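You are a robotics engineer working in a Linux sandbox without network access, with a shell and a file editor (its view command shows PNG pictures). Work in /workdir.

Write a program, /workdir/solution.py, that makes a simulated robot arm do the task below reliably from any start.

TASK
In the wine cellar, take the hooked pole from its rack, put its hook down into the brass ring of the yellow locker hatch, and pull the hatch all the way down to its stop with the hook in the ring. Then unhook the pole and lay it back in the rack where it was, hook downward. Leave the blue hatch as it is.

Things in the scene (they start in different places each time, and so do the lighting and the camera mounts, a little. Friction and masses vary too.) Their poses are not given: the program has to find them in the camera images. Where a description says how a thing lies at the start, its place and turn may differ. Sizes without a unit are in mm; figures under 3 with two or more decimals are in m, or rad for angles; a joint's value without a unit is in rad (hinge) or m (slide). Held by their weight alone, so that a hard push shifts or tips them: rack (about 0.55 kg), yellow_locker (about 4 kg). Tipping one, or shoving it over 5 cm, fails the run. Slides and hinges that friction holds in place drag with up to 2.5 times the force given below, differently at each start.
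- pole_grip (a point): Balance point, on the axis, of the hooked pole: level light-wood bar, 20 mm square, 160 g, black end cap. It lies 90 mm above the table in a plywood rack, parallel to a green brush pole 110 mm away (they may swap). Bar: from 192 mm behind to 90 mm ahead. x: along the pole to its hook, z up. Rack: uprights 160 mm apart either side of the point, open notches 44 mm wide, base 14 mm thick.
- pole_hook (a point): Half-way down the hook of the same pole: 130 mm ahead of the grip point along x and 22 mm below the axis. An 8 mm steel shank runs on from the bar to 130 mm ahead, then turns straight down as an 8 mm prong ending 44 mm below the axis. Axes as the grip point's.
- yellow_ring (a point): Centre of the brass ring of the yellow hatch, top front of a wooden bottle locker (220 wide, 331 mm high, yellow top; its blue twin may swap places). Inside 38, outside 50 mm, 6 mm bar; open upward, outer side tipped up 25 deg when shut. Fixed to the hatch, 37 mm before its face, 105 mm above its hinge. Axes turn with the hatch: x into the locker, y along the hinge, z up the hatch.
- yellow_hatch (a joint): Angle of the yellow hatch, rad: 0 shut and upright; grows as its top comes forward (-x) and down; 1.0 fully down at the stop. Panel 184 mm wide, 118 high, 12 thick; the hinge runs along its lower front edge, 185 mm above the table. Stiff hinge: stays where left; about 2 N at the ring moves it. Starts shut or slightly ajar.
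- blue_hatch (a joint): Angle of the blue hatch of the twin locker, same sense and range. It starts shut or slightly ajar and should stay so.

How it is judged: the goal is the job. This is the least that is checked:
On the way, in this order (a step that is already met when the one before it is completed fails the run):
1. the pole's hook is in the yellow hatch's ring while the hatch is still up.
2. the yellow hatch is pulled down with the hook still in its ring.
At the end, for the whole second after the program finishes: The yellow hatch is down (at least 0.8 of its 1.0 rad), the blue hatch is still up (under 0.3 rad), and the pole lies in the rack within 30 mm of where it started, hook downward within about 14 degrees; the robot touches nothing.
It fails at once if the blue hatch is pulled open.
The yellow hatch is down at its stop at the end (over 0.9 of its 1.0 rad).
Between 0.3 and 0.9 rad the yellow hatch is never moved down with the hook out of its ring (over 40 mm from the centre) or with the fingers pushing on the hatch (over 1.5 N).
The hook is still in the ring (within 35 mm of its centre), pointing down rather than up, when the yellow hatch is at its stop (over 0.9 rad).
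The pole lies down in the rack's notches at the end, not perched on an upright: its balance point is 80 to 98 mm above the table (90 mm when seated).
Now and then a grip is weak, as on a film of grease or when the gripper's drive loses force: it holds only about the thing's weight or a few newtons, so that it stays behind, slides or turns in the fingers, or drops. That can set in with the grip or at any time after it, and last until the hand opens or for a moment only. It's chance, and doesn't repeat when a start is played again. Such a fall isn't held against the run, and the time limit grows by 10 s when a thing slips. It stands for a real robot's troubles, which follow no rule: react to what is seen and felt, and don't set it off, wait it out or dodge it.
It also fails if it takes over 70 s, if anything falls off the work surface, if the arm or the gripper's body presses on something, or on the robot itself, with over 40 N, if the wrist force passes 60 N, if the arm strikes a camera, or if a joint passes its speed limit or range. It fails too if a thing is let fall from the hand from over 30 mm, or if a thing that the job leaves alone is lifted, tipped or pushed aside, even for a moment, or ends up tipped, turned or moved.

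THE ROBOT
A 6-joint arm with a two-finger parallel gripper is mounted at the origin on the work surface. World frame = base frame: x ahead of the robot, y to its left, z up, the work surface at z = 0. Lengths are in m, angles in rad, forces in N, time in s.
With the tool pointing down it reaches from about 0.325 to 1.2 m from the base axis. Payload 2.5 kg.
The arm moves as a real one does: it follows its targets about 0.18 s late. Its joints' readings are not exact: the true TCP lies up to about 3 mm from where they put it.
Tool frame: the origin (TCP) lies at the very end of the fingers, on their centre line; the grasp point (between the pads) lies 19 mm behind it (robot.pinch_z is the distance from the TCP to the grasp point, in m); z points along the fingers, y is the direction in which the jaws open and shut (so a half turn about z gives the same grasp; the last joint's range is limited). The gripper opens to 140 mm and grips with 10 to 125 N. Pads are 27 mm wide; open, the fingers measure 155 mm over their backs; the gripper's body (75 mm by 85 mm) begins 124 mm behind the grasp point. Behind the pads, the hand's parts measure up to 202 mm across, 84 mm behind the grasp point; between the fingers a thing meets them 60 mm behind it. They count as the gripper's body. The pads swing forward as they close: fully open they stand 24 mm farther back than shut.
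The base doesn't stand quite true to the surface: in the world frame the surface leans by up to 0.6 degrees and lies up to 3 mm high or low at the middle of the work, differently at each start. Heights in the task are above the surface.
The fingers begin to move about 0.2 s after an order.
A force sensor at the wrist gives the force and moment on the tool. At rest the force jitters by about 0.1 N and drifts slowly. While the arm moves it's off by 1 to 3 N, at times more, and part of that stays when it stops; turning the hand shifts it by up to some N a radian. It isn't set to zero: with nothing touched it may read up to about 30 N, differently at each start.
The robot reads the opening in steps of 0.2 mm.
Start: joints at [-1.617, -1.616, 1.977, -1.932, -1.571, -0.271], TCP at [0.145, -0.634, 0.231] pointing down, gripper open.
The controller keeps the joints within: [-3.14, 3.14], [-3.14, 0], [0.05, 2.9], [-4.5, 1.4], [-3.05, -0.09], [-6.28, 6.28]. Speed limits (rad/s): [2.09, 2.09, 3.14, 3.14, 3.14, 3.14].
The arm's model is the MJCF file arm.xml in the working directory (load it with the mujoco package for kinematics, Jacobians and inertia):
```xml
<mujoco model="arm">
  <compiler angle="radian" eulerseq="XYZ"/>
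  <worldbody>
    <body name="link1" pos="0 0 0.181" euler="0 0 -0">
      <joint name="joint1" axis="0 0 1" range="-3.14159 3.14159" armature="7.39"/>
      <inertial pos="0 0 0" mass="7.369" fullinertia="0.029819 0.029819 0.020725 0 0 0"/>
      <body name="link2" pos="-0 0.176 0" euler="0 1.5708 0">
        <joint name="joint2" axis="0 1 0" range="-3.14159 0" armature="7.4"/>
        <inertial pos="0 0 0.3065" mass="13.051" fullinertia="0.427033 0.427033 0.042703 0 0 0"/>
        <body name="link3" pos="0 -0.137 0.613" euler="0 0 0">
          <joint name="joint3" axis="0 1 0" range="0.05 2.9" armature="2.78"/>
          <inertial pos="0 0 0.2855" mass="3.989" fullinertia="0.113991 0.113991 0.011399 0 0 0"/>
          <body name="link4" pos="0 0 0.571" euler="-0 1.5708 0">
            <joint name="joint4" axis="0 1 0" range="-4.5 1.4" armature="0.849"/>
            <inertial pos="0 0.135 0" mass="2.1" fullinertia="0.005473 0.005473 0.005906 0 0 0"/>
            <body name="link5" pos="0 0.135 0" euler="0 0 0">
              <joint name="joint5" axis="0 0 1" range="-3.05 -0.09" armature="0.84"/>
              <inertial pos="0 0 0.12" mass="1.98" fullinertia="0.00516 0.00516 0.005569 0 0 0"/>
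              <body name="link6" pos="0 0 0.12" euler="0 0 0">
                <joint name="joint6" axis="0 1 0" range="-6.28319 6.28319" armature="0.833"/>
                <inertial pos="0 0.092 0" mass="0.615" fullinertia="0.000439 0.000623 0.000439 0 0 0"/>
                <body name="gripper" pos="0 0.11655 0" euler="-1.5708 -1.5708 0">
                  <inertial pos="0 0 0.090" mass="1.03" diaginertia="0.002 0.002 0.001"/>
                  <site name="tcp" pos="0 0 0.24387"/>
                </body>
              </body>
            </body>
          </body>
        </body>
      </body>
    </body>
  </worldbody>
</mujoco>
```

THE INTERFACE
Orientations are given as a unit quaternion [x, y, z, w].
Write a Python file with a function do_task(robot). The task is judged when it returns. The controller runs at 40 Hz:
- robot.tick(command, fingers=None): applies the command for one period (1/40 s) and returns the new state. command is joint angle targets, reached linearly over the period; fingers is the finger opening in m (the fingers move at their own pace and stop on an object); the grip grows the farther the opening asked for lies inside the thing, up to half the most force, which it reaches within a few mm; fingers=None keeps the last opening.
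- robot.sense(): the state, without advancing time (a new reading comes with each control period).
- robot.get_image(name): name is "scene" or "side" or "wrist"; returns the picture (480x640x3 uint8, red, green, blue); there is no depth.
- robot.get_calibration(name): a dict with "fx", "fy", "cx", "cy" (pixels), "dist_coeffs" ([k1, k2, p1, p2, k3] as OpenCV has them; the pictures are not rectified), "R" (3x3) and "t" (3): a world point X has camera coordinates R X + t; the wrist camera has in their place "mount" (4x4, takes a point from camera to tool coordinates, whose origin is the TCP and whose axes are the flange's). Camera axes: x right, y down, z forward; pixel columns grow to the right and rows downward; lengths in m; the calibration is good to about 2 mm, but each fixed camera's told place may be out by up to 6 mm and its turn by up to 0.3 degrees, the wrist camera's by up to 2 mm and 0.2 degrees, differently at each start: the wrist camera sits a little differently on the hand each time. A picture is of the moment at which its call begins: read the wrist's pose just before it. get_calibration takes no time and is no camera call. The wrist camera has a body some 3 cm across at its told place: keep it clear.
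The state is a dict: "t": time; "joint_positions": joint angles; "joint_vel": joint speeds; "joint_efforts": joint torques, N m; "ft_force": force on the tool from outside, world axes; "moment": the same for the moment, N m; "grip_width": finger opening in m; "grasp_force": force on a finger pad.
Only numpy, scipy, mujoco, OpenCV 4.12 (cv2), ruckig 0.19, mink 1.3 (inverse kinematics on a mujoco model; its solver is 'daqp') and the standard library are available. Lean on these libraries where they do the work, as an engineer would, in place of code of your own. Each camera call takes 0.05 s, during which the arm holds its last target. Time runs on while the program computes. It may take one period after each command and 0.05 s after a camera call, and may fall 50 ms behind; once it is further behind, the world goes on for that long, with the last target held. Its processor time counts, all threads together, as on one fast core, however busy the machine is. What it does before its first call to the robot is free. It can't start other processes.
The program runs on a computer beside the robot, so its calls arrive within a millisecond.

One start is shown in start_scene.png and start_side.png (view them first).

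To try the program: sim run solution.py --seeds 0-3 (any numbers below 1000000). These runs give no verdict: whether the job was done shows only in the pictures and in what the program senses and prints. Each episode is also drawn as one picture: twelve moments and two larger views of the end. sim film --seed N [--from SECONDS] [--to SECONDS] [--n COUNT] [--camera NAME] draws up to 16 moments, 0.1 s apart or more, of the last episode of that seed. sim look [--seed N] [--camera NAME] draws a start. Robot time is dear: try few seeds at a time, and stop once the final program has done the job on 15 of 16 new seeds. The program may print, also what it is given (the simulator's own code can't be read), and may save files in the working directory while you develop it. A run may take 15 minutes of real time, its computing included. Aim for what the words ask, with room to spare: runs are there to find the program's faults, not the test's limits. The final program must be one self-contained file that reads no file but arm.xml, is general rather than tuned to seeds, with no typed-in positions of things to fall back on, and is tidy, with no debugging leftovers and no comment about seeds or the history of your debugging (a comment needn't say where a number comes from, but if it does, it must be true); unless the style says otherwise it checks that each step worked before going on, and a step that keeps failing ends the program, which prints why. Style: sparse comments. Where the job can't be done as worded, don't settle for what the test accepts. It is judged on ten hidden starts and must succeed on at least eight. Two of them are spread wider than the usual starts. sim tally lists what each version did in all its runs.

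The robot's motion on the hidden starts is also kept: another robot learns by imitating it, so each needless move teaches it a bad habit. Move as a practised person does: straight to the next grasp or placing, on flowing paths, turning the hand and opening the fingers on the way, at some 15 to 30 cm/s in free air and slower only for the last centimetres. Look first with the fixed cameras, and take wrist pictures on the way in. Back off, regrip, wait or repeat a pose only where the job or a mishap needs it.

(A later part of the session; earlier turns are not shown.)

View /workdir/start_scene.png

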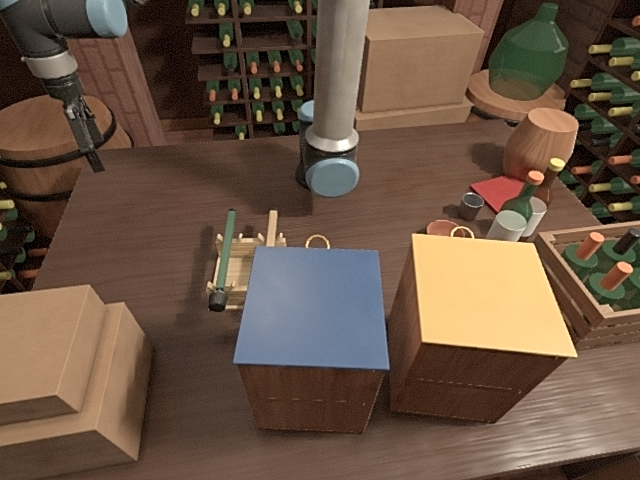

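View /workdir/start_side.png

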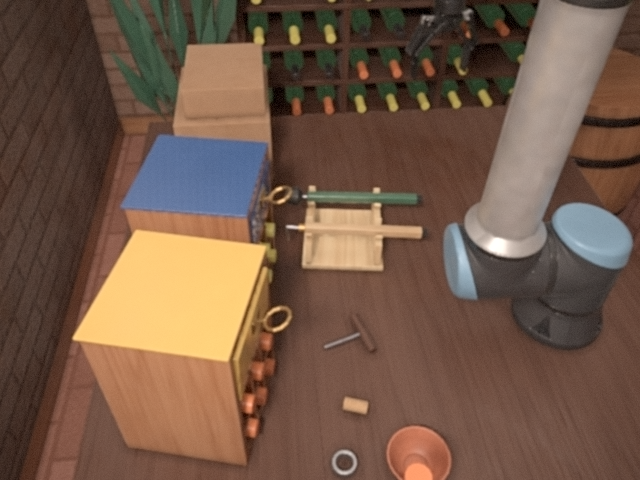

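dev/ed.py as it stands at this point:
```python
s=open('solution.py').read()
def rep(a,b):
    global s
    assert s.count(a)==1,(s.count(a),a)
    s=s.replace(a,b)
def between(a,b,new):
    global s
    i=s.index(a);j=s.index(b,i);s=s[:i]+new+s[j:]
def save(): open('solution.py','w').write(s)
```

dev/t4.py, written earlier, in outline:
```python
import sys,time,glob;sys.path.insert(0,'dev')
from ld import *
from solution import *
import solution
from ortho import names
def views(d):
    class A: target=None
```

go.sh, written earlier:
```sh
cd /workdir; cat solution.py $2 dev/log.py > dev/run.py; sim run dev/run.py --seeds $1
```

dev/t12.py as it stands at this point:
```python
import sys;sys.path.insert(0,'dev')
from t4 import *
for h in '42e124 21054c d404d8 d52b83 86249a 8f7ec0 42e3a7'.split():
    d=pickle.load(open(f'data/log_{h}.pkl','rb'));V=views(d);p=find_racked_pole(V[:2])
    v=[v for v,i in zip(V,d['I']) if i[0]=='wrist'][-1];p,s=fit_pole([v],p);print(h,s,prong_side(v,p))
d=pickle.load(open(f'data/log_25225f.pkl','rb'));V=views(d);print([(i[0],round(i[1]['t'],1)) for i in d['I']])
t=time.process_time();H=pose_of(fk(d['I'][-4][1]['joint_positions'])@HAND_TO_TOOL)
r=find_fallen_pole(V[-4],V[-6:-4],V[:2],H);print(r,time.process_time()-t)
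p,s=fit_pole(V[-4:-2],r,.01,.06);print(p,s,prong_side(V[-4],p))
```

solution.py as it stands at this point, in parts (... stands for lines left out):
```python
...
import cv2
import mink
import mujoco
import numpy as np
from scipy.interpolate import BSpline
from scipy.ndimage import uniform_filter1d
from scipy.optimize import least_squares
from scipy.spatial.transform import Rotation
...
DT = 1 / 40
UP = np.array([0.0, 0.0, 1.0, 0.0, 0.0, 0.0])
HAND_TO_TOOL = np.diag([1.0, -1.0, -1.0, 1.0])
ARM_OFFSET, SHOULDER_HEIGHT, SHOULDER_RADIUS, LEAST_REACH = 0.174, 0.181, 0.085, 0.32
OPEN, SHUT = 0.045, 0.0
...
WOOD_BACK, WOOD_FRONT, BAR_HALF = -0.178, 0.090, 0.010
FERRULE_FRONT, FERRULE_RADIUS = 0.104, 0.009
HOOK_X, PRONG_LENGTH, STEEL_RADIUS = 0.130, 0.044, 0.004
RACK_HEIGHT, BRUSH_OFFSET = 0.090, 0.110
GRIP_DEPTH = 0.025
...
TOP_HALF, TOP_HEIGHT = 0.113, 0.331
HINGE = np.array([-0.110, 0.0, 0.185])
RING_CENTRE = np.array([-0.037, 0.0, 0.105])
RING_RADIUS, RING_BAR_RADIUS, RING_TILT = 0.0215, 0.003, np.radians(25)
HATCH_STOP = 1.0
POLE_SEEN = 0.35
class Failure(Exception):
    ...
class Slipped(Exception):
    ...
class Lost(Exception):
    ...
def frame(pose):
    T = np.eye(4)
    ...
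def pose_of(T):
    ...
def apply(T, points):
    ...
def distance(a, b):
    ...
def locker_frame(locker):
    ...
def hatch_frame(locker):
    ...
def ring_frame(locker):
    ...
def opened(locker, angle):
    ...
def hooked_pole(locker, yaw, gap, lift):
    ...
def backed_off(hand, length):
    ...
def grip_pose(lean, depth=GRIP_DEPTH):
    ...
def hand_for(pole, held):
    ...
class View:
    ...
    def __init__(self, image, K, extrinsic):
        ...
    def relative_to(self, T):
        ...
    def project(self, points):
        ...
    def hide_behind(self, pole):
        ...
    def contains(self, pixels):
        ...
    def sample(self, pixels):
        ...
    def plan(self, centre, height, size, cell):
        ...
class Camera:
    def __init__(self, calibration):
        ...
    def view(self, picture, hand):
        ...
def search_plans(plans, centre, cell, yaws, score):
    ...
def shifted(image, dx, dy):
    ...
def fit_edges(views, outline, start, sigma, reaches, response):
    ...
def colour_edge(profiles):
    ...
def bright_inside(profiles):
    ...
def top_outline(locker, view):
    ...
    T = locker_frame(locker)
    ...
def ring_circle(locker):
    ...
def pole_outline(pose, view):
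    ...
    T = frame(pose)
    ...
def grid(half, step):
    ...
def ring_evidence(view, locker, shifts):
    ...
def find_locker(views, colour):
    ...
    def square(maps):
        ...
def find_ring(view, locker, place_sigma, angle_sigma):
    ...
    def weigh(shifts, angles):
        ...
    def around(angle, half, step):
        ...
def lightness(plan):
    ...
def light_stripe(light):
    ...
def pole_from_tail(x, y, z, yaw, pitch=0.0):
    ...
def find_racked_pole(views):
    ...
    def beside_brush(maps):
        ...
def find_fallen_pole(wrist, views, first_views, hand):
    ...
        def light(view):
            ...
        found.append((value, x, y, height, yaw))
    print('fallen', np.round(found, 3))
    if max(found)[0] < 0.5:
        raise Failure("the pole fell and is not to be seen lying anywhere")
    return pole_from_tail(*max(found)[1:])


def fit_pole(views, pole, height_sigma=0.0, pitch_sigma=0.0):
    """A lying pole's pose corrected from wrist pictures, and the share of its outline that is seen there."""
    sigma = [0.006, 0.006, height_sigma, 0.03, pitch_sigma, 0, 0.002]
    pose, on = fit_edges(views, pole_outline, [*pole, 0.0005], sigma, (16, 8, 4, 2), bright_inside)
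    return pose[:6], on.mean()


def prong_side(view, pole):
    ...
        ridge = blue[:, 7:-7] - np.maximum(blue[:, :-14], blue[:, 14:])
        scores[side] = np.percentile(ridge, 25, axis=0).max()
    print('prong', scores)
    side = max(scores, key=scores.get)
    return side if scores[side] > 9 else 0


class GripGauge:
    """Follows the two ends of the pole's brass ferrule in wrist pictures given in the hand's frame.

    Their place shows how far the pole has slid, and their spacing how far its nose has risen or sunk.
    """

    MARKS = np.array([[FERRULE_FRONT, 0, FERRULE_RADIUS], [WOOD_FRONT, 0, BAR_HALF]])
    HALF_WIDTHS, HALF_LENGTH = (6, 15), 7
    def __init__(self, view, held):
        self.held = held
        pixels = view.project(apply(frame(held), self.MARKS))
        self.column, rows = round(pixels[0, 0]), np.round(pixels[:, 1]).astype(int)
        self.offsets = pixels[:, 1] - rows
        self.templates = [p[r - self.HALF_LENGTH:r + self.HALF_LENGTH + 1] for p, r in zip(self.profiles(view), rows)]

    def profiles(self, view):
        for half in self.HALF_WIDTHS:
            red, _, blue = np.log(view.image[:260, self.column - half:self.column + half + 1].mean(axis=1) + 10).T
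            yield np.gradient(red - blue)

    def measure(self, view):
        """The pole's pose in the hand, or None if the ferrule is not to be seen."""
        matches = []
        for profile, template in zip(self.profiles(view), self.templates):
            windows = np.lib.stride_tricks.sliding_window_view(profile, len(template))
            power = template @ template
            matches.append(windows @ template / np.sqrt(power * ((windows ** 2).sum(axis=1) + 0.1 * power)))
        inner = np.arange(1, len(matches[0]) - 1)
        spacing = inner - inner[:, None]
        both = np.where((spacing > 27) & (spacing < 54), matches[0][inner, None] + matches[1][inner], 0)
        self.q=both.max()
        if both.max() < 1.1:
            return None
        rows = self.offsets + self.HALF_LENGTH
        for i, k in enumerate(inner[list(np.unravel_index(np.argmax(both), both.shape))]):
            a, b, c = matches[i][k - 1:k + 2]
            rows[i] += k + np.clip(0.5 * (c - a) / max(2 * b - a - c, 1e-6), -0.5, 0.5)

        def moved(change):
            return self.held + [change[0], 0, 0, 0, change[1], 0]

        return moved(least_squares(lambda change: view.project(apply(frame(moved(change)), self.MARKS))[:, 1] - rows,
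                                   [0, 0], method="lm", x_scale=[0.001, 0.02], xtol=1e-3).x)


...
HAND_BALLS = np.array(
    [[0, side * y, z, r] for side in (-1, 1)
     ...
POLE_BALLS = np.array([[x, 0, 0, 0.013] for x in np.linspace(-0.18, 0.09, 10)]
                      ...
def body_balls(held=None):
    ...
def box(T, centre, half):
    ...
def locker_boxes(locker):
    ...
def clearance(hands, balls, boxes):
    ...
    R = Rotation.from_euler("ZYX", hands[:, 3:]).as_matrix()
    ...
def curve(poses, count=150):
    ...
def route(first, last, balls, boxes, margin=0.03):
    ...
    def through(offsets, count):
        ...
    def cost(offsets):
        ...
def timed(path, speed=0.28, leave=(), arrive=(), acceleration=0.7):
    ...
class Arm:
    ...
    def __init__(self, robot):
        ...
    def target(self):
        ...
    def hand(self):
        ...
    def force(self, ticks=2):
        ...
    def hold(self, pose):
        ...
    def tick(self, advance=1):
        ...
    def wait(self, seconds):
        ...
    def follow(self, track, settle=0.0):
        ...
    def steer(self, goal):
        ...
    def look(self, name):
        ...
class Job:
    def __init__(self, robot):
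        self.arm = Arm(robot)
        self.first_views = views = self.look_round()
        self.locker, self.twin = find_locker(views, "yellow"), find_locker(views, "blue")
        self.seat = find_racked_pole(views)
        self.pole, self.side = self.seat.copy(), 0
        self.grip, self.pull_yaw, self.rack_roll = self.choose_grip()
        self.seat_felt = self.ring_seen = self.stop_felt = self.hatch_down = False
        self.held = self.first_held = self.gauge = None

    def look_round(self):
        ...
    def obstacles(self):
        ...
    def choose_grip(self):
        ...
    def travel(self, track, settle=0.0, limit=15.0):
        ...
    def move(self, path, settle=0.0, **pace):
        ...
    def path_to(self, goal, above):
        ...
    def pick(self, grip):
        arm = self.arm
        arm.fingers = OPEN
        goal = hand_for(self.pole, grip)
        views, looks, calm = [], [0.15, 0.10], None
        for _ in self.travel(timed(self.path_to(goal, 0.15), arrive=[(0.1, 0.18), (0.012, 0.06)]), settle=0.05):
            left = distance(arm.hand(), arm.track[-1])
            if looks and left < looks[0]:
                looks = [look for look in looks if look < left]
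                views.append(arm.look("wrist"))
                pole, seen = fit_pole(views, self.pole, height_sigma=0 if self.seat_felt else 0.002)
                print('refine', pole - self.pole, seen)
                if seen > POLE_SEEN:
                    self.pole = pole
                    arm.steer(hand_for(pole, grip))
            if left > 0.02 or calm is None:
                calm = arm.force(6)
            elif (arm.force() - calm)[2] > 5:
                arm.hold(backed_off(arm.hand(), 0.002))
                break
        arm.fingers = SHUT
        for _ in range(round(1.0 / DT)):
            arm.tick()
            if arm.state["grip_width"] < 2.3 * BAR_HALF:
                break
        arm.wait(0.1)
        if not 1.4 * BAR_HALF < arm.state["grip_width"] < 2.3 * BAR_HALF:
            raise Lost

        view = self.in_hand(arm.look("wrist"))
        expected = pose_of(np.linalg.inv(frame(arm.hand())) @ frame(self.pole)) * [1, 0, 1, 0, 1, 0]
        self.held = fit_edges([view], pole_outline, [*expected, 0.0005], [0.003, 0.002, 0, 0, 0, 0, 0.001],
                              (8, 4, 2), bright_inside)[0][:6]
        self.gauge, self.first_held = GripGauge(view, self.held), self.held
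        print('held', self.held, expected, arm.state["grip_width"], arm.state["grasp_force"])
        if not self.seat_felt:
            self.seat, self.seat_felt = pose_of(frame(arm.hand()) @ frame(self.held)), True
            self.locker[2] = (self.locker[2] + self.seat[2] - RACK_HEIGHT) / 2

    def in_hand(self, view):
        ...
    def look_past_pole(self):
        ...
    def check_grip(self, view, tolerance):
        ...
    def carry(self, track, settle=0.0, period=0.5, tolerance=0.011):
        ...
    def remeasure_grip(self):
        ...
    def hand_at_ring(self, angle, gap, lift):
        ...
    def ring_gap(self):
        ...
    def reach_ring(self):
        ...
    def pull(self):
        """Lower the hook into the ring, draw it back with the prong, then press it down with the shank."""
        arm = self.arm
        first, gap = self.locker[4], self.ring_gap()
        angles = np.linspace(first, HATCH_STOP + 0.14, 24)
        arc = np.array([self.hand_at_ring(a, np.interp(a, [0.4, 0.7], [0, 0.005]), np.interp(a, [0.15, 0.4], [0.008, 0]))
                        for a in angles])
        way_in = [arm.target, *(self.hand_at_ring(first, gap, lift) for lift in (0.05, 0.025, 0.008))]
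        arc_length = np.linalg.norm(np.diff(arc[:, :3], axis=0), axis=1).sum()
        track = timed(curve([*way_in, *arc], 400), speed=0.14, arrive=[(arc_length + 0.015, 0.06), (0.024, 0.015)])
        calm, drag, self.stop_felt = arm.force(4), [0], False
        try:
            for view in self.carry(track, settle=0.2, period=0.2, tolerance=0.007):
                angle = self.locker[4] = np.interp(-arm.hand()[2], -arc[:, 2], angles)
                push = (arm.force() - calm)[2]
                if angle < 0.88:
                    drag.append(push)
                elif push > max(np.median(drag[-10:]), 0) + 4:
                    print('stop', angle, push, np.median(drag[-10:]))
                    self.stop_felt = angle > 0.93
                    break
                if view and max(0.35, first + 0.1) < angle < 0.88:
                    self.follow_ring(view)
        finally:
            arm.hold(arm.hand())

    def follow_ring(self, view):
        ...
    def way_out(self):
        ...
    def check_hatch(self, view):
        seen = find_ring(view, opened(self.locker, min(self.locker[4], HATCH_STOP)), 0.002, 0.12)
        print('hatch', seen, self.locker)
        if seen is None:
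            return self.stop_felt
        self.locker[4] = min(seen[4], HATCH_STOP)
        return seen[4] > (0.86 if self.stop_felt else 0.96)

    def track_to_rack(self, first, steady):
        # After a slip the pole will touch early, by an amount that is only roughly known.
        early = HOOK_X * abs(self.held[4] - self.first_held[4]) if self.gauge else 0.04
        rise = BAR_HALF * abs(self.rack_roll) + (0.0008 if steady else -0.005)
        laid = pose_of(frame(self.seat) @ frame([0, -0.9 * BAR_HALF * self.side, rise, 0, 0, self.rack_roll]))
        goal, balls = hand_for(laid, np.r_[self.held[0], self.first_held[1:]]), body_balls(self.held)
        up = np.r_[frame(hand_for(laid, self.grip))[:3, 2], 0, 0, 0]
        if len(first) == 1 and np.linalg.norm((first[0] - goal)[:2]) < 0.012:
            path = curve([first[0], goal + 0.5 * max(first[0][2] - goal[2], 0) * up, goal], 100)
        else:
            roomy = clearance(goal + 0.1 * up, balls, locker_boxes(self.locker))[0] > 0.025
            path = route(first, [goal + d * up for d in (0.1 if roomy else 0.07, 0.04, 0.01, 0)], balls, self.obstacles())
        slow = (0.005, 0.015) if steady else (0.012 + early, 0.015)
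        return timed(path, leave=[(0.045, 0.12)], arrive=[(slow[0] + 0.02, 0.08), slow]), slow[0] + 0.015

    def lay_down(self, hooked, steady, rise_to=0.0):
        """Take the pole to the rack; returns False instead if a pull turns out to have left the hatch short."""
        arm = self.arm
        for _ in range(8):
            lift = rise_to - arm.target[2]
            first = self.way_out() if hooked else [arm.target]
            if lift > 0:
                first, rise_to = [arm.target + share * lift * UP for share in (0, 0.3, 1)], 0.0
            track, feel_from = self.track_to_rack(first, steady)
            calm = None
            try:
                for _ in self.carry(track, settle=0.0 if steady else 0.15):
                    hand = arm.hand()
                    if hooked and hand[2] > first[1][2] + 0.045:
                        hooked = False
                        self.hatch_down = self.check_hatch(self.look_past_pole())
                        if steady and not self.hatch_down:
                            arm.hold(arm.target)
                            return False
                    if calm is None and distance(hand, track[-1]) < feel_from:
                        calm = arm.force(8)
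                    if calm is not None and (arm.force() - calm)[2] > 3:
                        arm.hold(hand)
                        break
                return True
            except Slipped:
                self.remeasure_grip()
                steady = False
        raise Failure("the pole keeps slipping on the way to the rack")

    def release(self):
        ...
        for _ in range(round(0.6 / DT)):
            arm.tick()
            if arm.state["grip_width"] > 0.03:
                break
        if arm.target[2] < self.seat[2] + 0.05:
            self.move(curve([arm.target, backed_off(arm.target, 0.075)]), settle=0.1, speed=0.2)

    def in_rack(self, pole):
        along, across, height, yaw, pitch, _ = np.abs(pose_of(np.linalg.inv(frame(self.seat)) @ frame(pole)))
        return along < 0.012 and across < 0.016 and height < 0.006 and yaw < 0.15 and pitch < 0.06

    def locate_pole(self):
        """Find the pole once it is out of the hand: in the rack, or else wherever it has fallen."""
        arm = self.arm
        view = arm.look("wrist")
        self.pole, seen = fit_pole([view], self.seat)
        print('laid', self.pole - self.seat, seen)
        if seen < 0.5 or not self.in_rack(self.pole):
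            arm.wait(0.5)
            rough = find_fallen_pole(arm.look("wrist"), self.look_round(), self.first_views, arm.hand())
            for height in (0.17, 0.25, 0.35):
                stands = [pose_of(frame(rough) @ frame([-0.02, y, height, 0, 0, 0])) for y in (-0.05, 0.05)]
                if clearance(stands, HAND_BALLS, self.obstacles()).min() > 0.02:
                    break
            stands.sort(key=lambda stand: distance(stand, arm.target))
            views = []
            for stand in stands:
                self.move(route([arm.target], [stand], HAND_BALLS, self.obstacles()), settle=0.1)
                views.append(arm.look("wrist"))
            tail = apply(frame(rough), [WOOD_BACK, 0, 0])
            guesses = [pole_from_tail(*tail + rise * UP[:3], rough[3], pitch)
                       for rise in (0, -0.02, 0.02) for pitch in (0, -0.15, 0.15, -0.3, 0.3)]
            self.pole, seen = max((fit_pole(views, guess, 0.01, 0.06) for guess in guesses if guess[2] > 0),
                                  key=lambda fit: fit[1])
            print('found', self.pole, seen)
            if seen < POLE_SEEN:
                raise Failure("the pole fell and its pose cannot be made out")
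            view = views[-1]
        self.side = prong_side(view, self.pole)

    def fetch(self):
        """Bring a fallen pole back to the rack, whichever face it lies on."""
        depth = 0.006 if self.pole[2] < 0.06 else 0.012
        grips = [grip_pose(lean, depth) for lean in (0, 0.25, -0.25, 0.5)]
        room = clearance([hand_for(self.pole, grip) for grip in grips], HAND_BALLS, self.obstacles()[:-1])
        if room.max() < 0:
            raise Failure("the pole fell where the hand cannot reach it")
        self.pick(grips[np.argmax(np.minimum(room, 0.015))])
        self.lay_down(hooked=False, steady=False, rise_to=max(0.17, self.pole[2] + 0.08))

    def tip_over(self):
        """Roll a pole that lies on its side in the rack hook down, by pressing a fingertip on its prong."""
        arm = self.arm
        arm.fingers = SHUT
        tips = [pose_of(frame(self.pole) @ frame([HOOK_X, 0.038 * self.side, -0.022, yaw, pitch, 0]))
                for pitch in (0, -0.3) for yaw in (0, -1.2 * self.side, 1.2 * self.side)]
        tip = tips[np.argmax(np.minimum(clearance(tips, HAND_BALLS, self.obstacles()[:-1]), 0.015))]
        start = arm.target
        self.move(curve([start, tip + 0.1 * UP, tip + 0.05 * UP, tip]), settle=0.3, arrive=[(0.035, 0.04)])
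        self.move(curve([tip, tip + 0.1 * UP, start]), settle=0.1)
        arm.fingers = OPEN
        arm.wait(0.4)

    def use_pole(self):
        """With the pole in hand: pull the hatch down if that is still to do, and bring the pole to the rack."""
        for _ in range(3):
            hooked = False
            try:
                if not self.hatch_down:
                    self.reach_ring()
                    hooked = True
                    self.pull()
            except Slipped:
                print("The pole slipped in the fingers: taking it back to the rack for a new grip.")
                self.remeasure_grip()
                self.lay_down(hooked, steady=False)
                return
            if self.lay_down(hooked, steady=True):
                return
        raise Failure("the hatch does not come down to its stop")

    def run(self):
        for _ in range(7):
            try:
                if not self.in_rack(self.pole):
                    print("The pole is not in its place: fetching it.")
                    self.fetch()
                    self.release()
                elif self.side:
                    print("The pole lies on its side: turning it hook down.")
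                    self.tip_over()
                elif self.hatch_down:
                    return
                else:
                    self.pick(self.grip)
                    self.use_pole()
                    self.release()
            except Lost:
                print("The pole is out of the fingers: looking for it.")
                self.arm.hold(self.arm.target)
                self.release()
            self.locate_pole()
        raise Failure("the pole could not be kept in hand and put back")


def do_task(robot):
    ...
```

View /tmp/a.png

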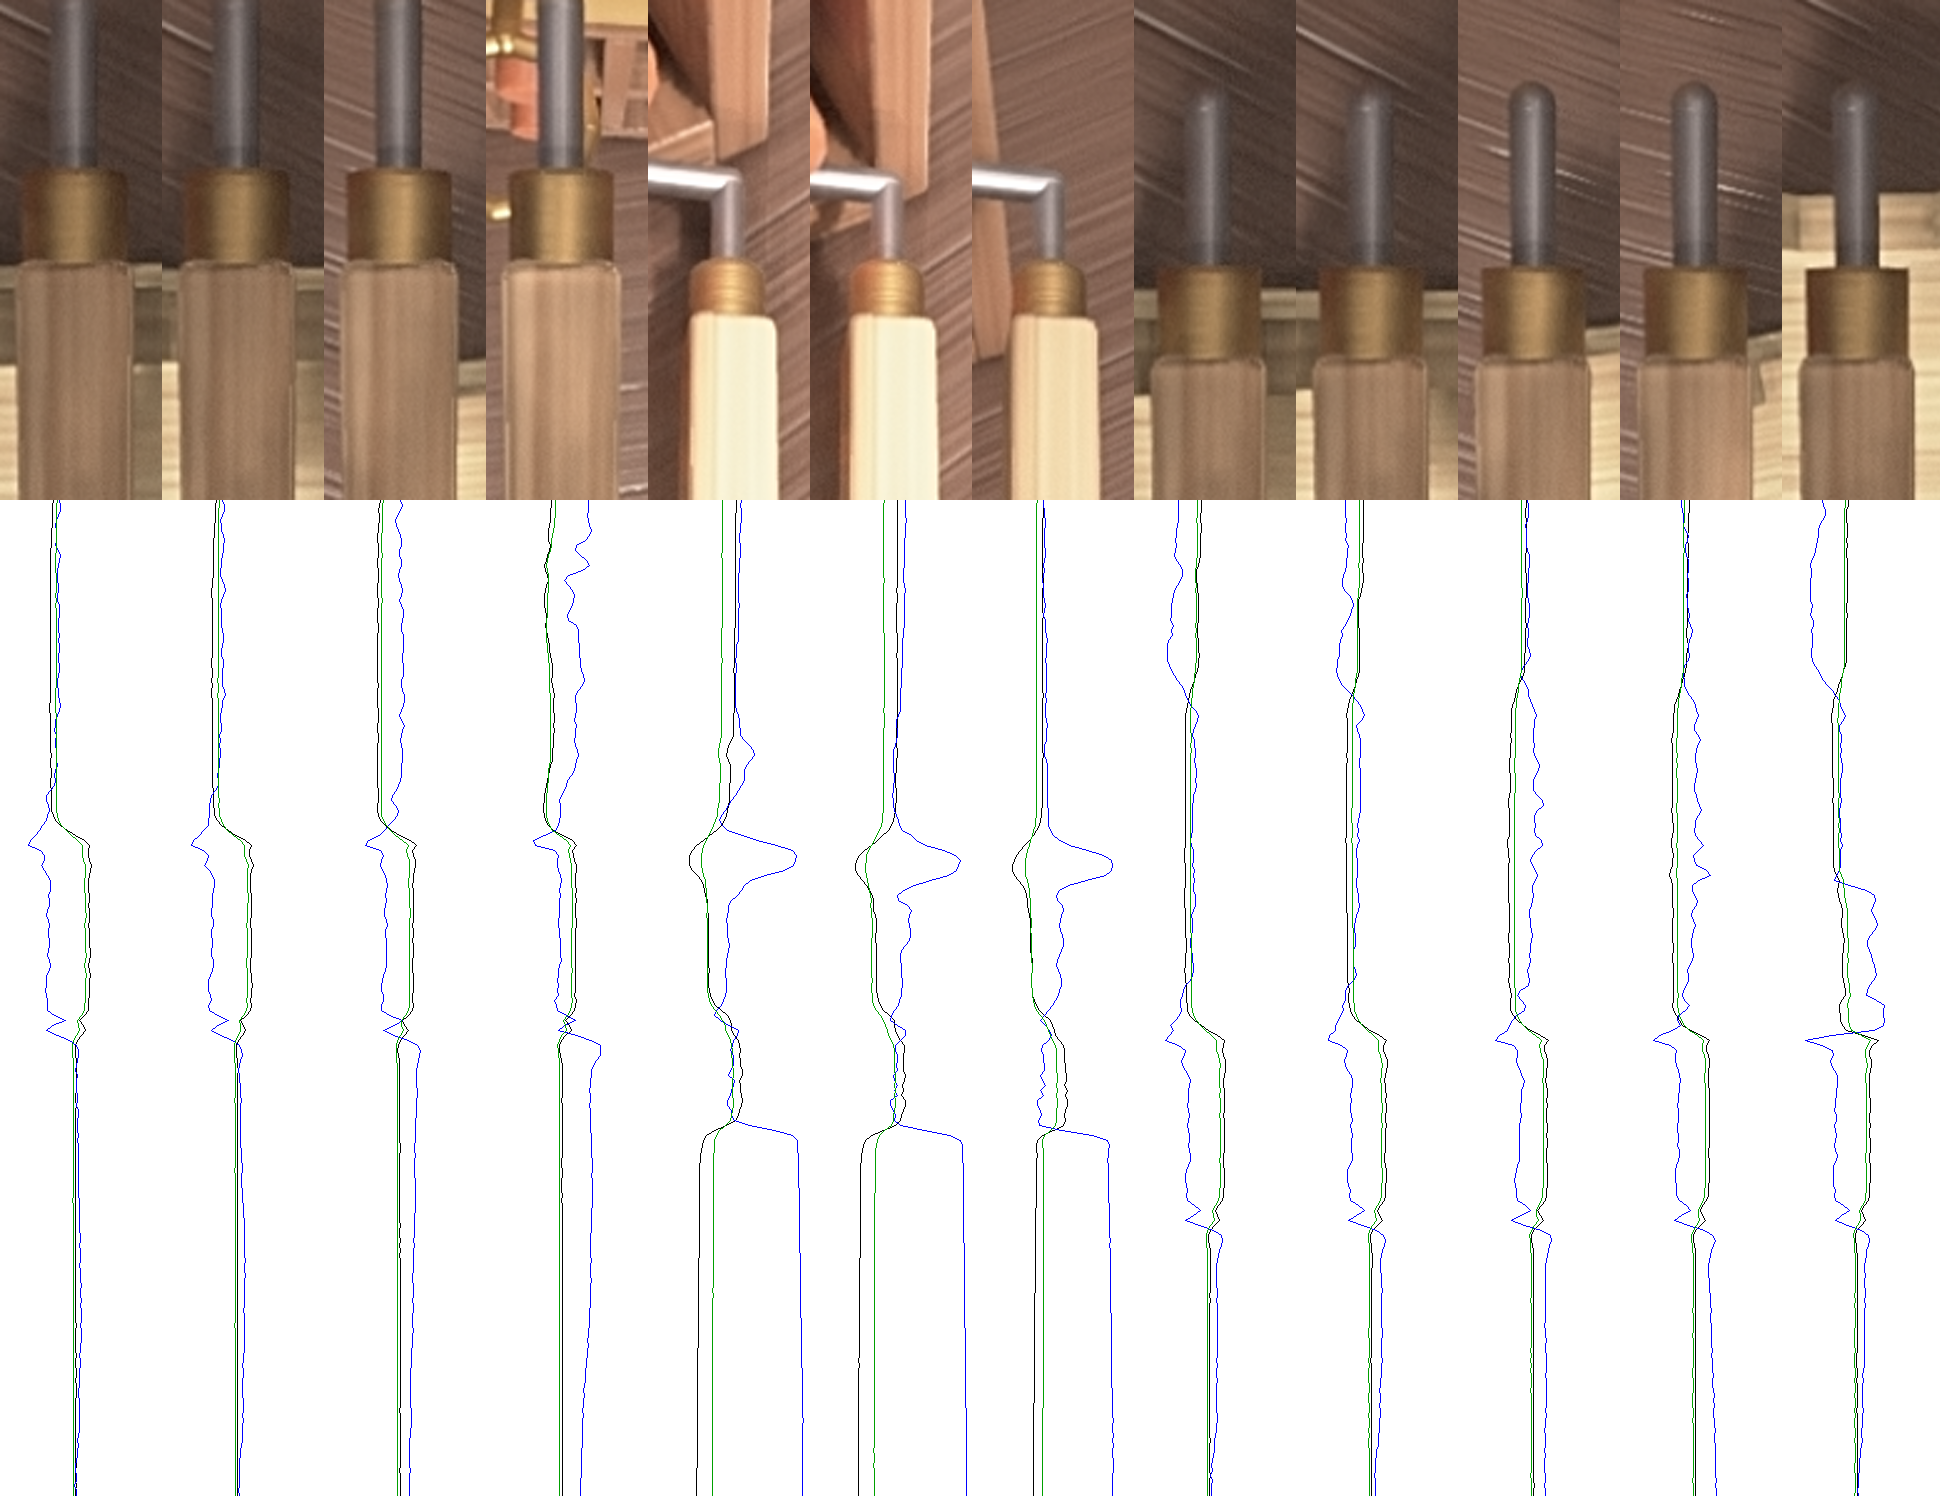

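```bash
cd /workdir; python - <<'E'
import sys;sys.path.insert(0,'dev')
from ed import *
between("def fit_pole","class GripGauge",'''def warmth(colours):
    """Near zero for steel, high for brass."""
    return np.log((colours[..., 0] + 10) / (colours[..., 2] + 10))


def ferrule_offset(view, pole):
    """How far ahead of its expected place the steel shank meets the brass ferrule; 0 if that is not seen."""
    ahead, y = np.meshgrid(np.arange(-0.032, 0.032, 0.0005), np.linspace(-0.002, 0.002, 5))
    points = np.dstack([FERRULE_FRONT + ahead, y, np.full_like(y, 0.8 * FERRULE_RADIUS)])
    profile = warmth(view.sample(view.project(apply(frame(pole), points))).mean(axis=0))
    ramp = np.linspace(1, 0.5, 16) / 12
    step = np.correlate(profile, np.r_[ramp[::-1], -ramp], "valid")
    return ahead[0, 16 + np.argmax(step)] if step.max() > 0.17 else 0.0


def fit_pole(views, pole, height_sigma=0.0, pitch_sigma=0.0):
    """A lying pole's pose corrected from wrist pictures, and the share of its outline that is seen there."""
    sigma = [0.006, 0.006, height_sigma, 0.03, pitch_sigma, 0, 0.002]
    pose, _ = fit_edges(views, pole_outline, [*pole, 0.0005], sigma, (16, 8, 4), bright_inside)
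    pose[:3] += ferrule_offset(views[-1], pose) * frame(pose)[:3, 0]
    pose, on = fit_edges(views, pole_outline, pose, sigma, (6, 3, 2), bright_inside)
    return pose[:6], on.mean()


def prong_turn(view, pole):
    """Quarter turns of the prong from hanging down, in a wrist picture: 1 left, -1 right, 2 up, else 0."""
    ex, ey, ez = np.eye(3)
    scores = {}
    for turn, out, across, nearest, play in ((1, ey, ex, 0.012, 6), (-1, -ey, ex, 0.012, 6), (2, ez, ey, 0.038, 2)):
        points = ((HOOK_X + 0.001) * ex + np.linspace(nearest, PRONG_LENGTH - 0.001, 12)[:, None, None] * out
                  + 0.001 * np.arange(-play - 7, play + 8)[:, None] * across)
        patch = view.sample(view.project(apply(frame(pole), points)))
        steel = cv2.blur(patch[..., 2] - 0.6 * patch[..., 0], (3, 1))
        ridge = steel[:, 7:-7] - np.maximum(steel[:, :-14], steel[:, 14:])
        scores[turn] = np.percentile(ridge, 25, axis=0).max()
    print('prong', np.round(list(scores.values())))
    turn = max(scores, key=scores.get)
    return turn if scores[turn] > 12 else 0


''')
between("            red, _, blue = np.log","    def measure",'''            yield np.gradient(warmth(view.image[:260, self.column - half:self.column + half + 1].mean(axis=1)))

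''')
rep("        self.offsets = pixels[:, 1] - rows\n","        self.offsets, self.spacing = pixels[:, 1] - rows, rows[1] - rows[0]\n")
rep("        spacing = inner - inner[:, None]\n","        growth = (inner - inner[:, None]) / self.spacing\n")
rep("(spacing > 27) & (spacing < 54)","(growth > 0.7) & (growth < 1.35)")
rep("self.pole, self.side = self.seat.copy(), 0","self.pole, self.turn, self.fell = self.seat.copy(), 0, False")
rep("-0.9 * BAR_HALF * self.side","-0.9 * BAR_HALF * np.sign(self.turn)")
rep("""                    arm.steer(hand_for(pole, grip))
""","""                    arm.steer(hand_for(pole, grip))
                    if not self.in_rack(pole):
                        self.turn = prong_turn(views[-1], pole) or self.turn
""")
rep("        self.side = prong_side(view, self.pole)\n","        self.turn = prong_turn(view, self.pole) if self.fell else 0\n")
rep("            arm.wait(0.5)\n","            self.fell = True\n            arm.wait(0.5)\n")
rep("""                self.arm.hold(self.arm.target)
                self.release()""","""                self.fell = True
                self.arm.hold(self.arm.target)
                self.release()""")
rep("""        along, across, height, yaw, pitch, _ = np.abs(pose_of(np.linalg.inv(frame(self.seat)) @ frame(pole)))
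""","""        along, across, height, yaw, pitch, _ = np.abs(self.off_seat(pole))
""")
rep("    def in_rack(self","""    def off_seat(self, pole):
        return pose_of(np.linalg.inv(frame(self.seat)) @ frame(pole))

    def in_rack(self""")
between("    def tip_over","    def use_pole",'''    def tip_over(self):
        """Roll the racked pole a quarter turn toward hook down, with a fingertip on its prong."""
        arm = self.arm
        if self.turn == 2:
            stroke = [(-0.022, 0.07), (-0.022, 0.028), (-0.02, 0.028), (0.036, 0.028), (0.036, 0.03)]
        else:
            stroke = [(0.038, 0.03), (0.038, -0.022), (0.038, -0.024), (0.033, -0.024), (0.038, -0.02)]
        side = np.sign(self.turn)
        strokes = [[pose_of(frame(self.pole) @ frame([HOOK_X, side * y, z, 0, pitch, 0])) for y, z in stroke]
                   for pitch in (0, -0.25, -0.5)]
        poses = max(strokes, key=lambda poses: min(clearance(poses, HAND_BALLS, self.obstacles()[:-1]).min(), 0.015))
        start = arm.target
        arm.fingers = SHUT
        self.move(curve([start, poses[0] + 0.05 * UP, *poses]), settle=0.2, arrive=[(0.065, 0.05)])
        self.move(curve([poses[-1], poses[-1] + 0.1 * UP, start]))
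        arm.fingers = OPEN
        arm.wait(0.45)

''')
rep("""                if not self.in_rack(self.pole):
                    print("The pole is not in its place: fetching it.")""","""                room_to_roll = not self.turn or self.off_seat(self.pole)[1] * np.sign(self.turn) < -0.003
                if not self.in_rack(self.pole) or not room_to_roll:
                    print("The pole is not in its place: fetching it.")""")
rep("""                elif self.side:
                    print("The pole lies on its side: turning it hook down.")""","""                elif self.turn:
                    print("The pole's hook does not hang down: rolling it over.")""")
rep("for _ in range(7):\n            try","for _ in range(9):\n            try")
rep("period=0.2, tolerance=0.007","period=0.2, tolerance=0.009")
rep("0.86 if self.stop_felt else 0.96","0.86 if self.stop_felt else 0.95")
rep("arm.force(4), [0], False","arm.force(4), [3.0], False")
rep("""        for _ in range(8):
            lift""","""        for slips in range(4):
            if slips == 3:
                self.gauge = None
            lift""")
rep("""                steady = False
        raise Failure("the pole keeps slipping on the way to the rack")
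""","""                steady = False
""")
rep("""            if lift > 0:
                first, rise_to = [arm.target + share * lift * UP for share in (0, 0.3, 1)], 0.0""","""            if lift > 0:
                first = [arm.target + share * lift * UP for share in (0, 0.3, 1)]""")
rep("""        self.lay_down(hooked=False, steady=False, rise_to=max(0.17, self.pole[2] + 0.08))""","""        lift = 0.015 if self.in_rack(self.pole) else max(0.17 - self.pole[2], 0.08)
        self.lay_down(hooked=False, steady=False, lift=lift)""")
rep("rise_to=0.0):","lift=0.0):")
rep("""            lift = rise_to - arm.target[2]
""","")
rep("""            if lift > 0:
                first = [arm.target + share * lift * UP for share in (0, 0.3, 1)]""","""            if lift and not slips:
                first = [arm.target + share * lift * UP for share in (0, 0.3, 1)]""")
between("        if len(first) == 1 and np","        else:\n            roomy",'''        if np.linalg.norm((first[-1] - goal)[:2]) < 0.026 and first[0][2] < goal[2] + 0.1:
            path = curve([*first, goal + 0.7 * max(first[-1][2] - goal[2], 0) * up, goal], 100)
''')
save()
E
cat > dev/t12.py <<'E'
import sys;sys.path.insert(0,'dev')
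from t4 import *
for h in '42e124 25225f 21054c d404d8 d52b83 86249a 8f7ec0 42e3a7'.split():
    d=pickle.load(open(f'data/log_{h}.pkl','rb'));V=views(d);p0=find_racked_pole(V[:2]);print(h)
    p0,_=fit_pole(V[2:3],p0,.002);p0,_=fit_pole(V[2:4],p0,.002)
    for i,(v,(n,s,_)) in enumerate(zip(V,d['I'])):
        H=fk(s['joint_positions'])
        if n=='wrist' and s['grip_width']>.04 and distance(H[:3,3],p0)<.16:
            o=[]
            for a in (-.014,0,.014):
                p,sn=fit_pole([v],p0+np.r_[a*frame(p0)[:3,0],0,0,0]);o.append(round(pose_of(np.linalg.inv(frame(p0))@frame(p))[0]*1e3,1))
            print('  ',i,o,round(sn,2),end=' ');prong_turn(v,p)
E
python dev/t12.py | sed 's/np.float64//g'
```

```text
pole score 2.3854169845581055
42e124
   2 [(0.0), (0.0), (15.0)] 0.88 prong [-1. -1. -3.]
   3 [(-0.2), (-0.2), (-0.2)] 0.89 prong [-2. -0. -4.]
   8 [(-0.2), (-0.2), (-0.2)] 0.98 prong [-1. -0.  1.]
   9 [(-0.1), (-0.1), (-0.1)] 0.97 prong [-1. -1.  0.]
   10 [(-0.3), (-0.3), (-0.4)] 0.86 prong [-2. -0. -1.]
   37 [(-0.0), (-0.0), (-0.0)] 0.84 prong [-1. -1. -2.]
pole score 3.061263084411621
25225f
   2 [(0.1), (0.1), (0.1)] 1.0 prong [-0.  1. -0.]
   3 [(-0.2), (-0.2), (-0.2)] 0.85 prong [-0. -0. -0.]
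   22 [(-0.9), (-0.9), (-0.9)] 0.91 prong [-0. 44. -1.]
   23 [(-1.0), (-1.0), (-1.0)] 0.94 prong [-0. -0. -1.]
   24 [(-1.1), (-1.1), (-1.1)] 0.92 prong [-1.  0. -2.]
   25 [(-1.0), (-1.0), (-1.0)] 0.9 prong [-1. -0. -2.]
   52 [(0.0), (0.1), (0.1)] 0.79 prong [-0.  0.  1.]
pole score 2.3282952308654785
21054c
   2 [(0.1), (0.1), (0.1)] 0.94 prong [-2. -1. -2.]
   3 [(-0.4), (-0.4), (-0.4)] 0.84 prong [-1. -1.  0.]
   28 [(-0.3), (-0.3), (-0.3)] 0.8 prong [-2. -2.  1.]
pole score 1.2148103713989258
d404d8
   2 [(0.0), (0.0), (0.0)] 0.67 prong [-1. -2.  1.]
   3 [(-0.6), (-0.6), (-0.6)] 0.76 prong [-1. -1.  1.]
   31 [(-0.1), (-0.1), (-0.1)] 0.7 prong [-1. -1. -0.]
pole score 1.437838077545166
d52b83
   2 [(-0.0), (-0.0), (-0.0)] 0.78 prong [-1. -0. -2.]
   3 [(0.0), (0.0), (0.0)] 0.69 prong [-2. -1. -0.]
   34 [(-10.7), (-10.8), (-10.8)] 0.76 prong [69. -1.  0.]
   35 [(-8.4), (-8.4), (-8.7)] 0.71 prong [-3. -2. -3.]
   36 [(-8.1), (-8.2), (-8.1)] 0.71 prong [-2. -1. -4.]
   37 [(-9.7), (-0.2), (10.4)] 0.69 prong [-1. -2.  1.]
   38 [(-9.8), (-0.3), (10.4)] 0.7 prong [-1. -1.  1.]
   39 [(-9.8), (3.3), (14.8)] 0.66 prong [-1. -0. -1.]
   40 [(-9.9), (3.4), (14.4)] 0.64 prong [-1. -1. -1.]
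   41 [(-10.0), (-10.0), (-10.0)] 0.65 prong [-1. -1. -2.]
   42 [(-10.0), (-10.0), (-10.0)] 0.69 prong [-1. -0. -3.]
pole score 3.095456600189209
86249a
   2 [(0.0), (0.0), (0.1)] 0.89 prong [-0. -1. -1.]
   3 [(-0.1), (-0.0), (-0.0)] 0.8 prong [-0. -0.  1.]
   44 [(-0.2), (-0.2), (-0.1)] 0.66 prong [ 0. -0. 64.]
pole score 2.500842571258545
8f7ec0
   2 [(0.1), (0.1), (0.1)] 0.97 prong [-1.  0.  0.]
   3 [(-0.1), (-0.1), (-0.1)] 0.73 prong [-0.  0. -1.]
   28 [(1.6), (-0.0), (1.6)] 0.71 prong [-1.  1.  1.]
pole score 2.65590238571167
42e3a7
   2 [(-0.0), (-0.0), (-0.0)] 0.88 prong [-1. -1. -6.]
   3 [(0.1), (0.1), (0.1)] 0.64 prong [-1. -2.  3.]
   35 [(0.2), (0.2), (0.2)] 0.65 prong [-2. -2.  0.]
```

```bash
cd /workdir; cat > dev/t14.py <<'E'
import sys;sys.path.insert(0,'dev')
from t4 import *
for h,i in (('42e124',2),('42e124',3),('d52b83',37),('d52b83',41)):
    d=pickle.load(open(f'data/log_{h}.pkl','rb'));V=views(d);p0=find_racked_pole(V[:2])
    p0,_=fit_pole(V[2:4],p0,.002)
    pose,_=fit_edges([V[i]],pole_outline,[*(p0+np.r_[.014*frame(p0)[:3,0],0,0,0]),.0005],[.006,.006,0,.03,0,0,.002],(16,8,4),bright_inside)
    print(h,pose_of(np.linalg.inv(frame(p0))@frame(pose)),pose[6],ferrule_offset(V[i],pose))
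    ahead, y = np.meshgrid(np.arange(-0.032, 0.032, 0.002), np.linspace(-0.002, 0.002, 5))
    print(warmth(V[i].sample(V[i].project(apply(frame(pose),np.dstack([.104+ahead,y,0*y+.0072])))).mean(0)).round(2))
E
python dev/t14.py
```

```text
pole score 2.3854169845581055
42e124 [ 0.015   0.0004  0.     -0.0008  0.      0.    ] 0.00142498448630971 0.0
[0.28 0.3  0.36 0.26 0.23 0.23 0.24 0.24 0.26 0.29 0.19 0.1  0.08 0.08 0.08 0.07 0.08 0.08 0.08 0.08 0.08 0.08 0.06 0.2  0.44 0.4  0.45 0.45 0.42 0.43 0.43 0.43]
pole score 2.3854169845581055
42e124 [ 0.015  -0.0002  0.     -0.001   0.      0.    ] 0.0009379926228488331 -0.011999999999999983
[0.32 0.33 0.36 0.28 0.26 0.26 0.27 0.26 0.27 0.35 0.13 0.07 0.06 0.06 0.05 0.06 0.06 0.06 0.06 0.06 0.06 0.06 0.05 0.19 0.37 0.47 0.41 0.44 0.44 0.42 0.39 0.43]
pole score 1.437838077545166
d52b83 [0.0104 0.0006 0.     0.0174 0.     0.    ] 0.006606358769502096 0.0
[0.55 0.56 0.59 0.47 0.56 0.55 0.52 0.45 0.34 0.35 0.34 0.33 0.33 0.33 0.33 0.34 0.32 0.34 0.33 0.35 0.33 0.34 0.33 0.34 0.34 0.38 0.38 0.36 0.36 0.36 0.36 0.36]
pole score 1.437838077545166
d52b83 [0.0056 0.0075 0.     0.0105 0.     0.    ] 0.0006795880298519223 -0.012499999999999983
[0.45 0.46 0.51 0.55 0.56 0.57 0.57 0.57 0.57 0.51 0.2  0.13 0.12 0.12 0.12 0.12 0.12 0.12 0.12 0.12 0.12 0.13 0.15 0.25 0.35 0.36 0.33 0.36 0.27 0.35 0.34 0.38]
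```

```bash
cd /workdir; sed -i 's/step.max() > 0.17/step.max() > 0.08/' solution.py; bash dev/go.sh 4-5 dev/inj.py
```

```text
seed 4: ran (36.48 s, 0.68 s of it while the program computed)
  peaks (forces smoothed over 0.04 s; joint_speed as a share of its limit): {'wrist_N': 11.07, 'joint_speed': 0.57}
  printed:
    pole score 1.437838077545166
    refine [ 0.0038 -0.0005  0.004  -0.0498  0.      0.    ] 0.7857142857142857
    refine [-0.      0.0001 -0.0001 -0.      0.      0.    ] 0.725
    held [ 0.0001  0.0012  0.0245 -0.      0.0002  0.    ] [-0.0001  0.      0.0245 -0.      0.0002  0.    ] 0.018128 62.0339834690094
    ring [ 0.8239 -0.021   0.0037 -0.196   0.075 ] [-0.      0.0004  0.      0.      0.    ]
      8.41 [ 0.4 -5.6] 1.83 0;  8.66 None 0.84 0;The pole slipped in the fingers: taking it back to the rack for a new grip.
    The pole is out of the fingers: looking for it.
    laid [ 0.0046  0.0051 -0.      0.0131  0.      0.    ] 0.10714285714285714
    fallen [[ 1.669  0.418  0.054  0.01  -0.824]
     [ 1.463  0.436  0.057  0.05  -0.824]
     [ 0.657  0.437  0.106  0.09  -0.824]
     [ 0.653  0.448  0.116  0.125 -0.824]]
    found [ 0.5452 -0.0766  0.0188 -0.8465  0.0164  0.    ] 1.0
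    prong [-1. 47. -6.]
    The pole is not in its place: fetching it.
    refine [-0.0008  0.0002 -0.0001 -0.0004  0.      0.    ] 0.9714285714285714
    prong [-2. 50. -5.]
    refine [ 0.     -0.0002 -0.      0.      0.      0.    ] 0.9642857142857143
    prong [-1. 52. -3.]
    held [ 0.0002  0.0003  0.0055 -0.      0.0008 -0.    ] [-0.0004 -0.      0.0055 -0.      0.0008 -0.    ] 0.016479999999999998 62.72050380706787
      16.93 [-0.2  4.1] 1.78 62;  17.48 [-0.2  4.9] 1.79 62;  18.02 [-0.2  5.3] 1.77 62;laid [-0.0024  0.0031 -0.      0.0152  0.      0.    ] 0.8857142857142857
    prong [-2. 35. -3.]
    The pole's hook does not hang down: rolling it over.
    laid [ 0.0033 -0.0083 -0.      0.011   0.      0.    ] 0.7571428571428571
    prong [-2. -1.  1.]
    refine [-0.0003 -0.0002 -0.     -0.0003  0.      0.    ] 0.7928571428571428
    refine [-0.0001 -0.     -0.      0.0001  0.      0.    ] 0.7785714285714286
    held [-0.      0.0011  0.0245 -0.      0.0002  0.    ] [-0.0001  0.      0.0245 -0.      0.0002  0.    ] 0.018128 61.971248388290405
    ring [ 0.8254 -0.0212  0.0037 -0.196   0.4179] [ 0.0003 -0.0006  0.      0.     -0.1204]
    stop 1.018885905802092 6.0752573903033555 1.8104989973531076
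    hatch [ 0.8222 -0.0212  0.0037 -0.196   0.9898] [ 0.8229 -0.0213  0.0037 -0.196   1.0189]
    laid [-0.0001  0.0003 -0.     -0.0025  0.      0.    ] 0.6642857142857143
    prong [-2. -1.  1.]
    log d52b83
seed 5: ran (33.37 s, 0.32 s of it while the program computed)
  peaks (forces smoothed over 0.04 s; joint_speed as a share of its limit): {'wrist_N': 13.74, 'joint_speed': 0.41}
  printed:
    pole score 3.095456600189209
    refine [ 0.0013 -0.0055 -0.0032 -0.0612  0.      0.    ] 0.8714285714285714
    refine [-0.0005  0.0001 -0.0007 -0.      0.      0.    ] 0.8464285714285714
    held [-0.0001  0.0007  0.0245 -0.      0.0005  0.    ] [-0.0003  0.      0.0245 -0.      0.0005  0.    ] 0.018128 61.901371479034424
    ring [0.7395 0.312  0.0005 0.0099 0.15  ] [ 0.0011  0.0035  0.      0.     -0.    ]
    stop 1.0033416844802938 6.301786394769864 2.159198654017991
    hatch [0.7376 0.3127 0.0005 0.0099 0.9594] [0.7379 0.3121 0.0005 0.0099 1.0033]
    The pole is out of the fingers: looking for it.
    laid [-0.0155 -0.002   0.     -0.0088  0.      0.    ] 0.24285714285714285
    fallen [[ 2.193  0.159 -0.1    0.01  -0.26 ]
     [ 1.149  0.188 -0.108  0.05  -0.26 ]
     [ 0.766  0.182 -0.033  0.09  -0.26 ]
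     [ 0.795  0.139  0.048  0.125  0.019]]
    found [ 0.3357 -0.1474  0.0093 -0.2962 -0.0056  0.    ] 0.9785714285714285
    prong [-1. -0. 72.]
    The pole is not in its place: fetching it.
    refine [-0.0005  0.0002  0.      0.0004  0.      0.    ] 0.9714285714285714
    prong [-1. -0. 59.]
    refine [-0.      0.      0.     -0.0001  0.      0.    ] 0.975
    prong [-1. -1. 59.]
    held [ 0.0001  0.0007  0.0055 -0.      0.0008  0.    ] [-0.0005  0.      0.0055 -0.      0.0008  0.    ] 0.016686 62.3736834526062
    laid [-0.0023 -0.0068 -0.     -0.0073  0.      0.    ] 0.6642857142857143
    prong [-0.  0. 63.]
    The pole's hook does not hang down: rolling it over.
    laid [ 0.0022  0.0051 -0.      0.0416  0.      0.    ] 0.9142857142857143
    prong [13. -1. -1.]
    The pole is not in its place: fetching it.
    refine [ 0. -0. -0.  0.  0.  0.] 0.9142857142857143
    The pole is out of the fingers: looking for it.
    laid [ 0.0024  0.0056 -0.      0.0393  0.      0.    ] 0.8071428571428572
    prong [11. -1. -1.]
    log 86249a
seed 4 drawn, picture: /workdir/pics/film_34_4.png
seed 5 drawn, picture: /workdir/pics/film_34_5.png
2 run
```

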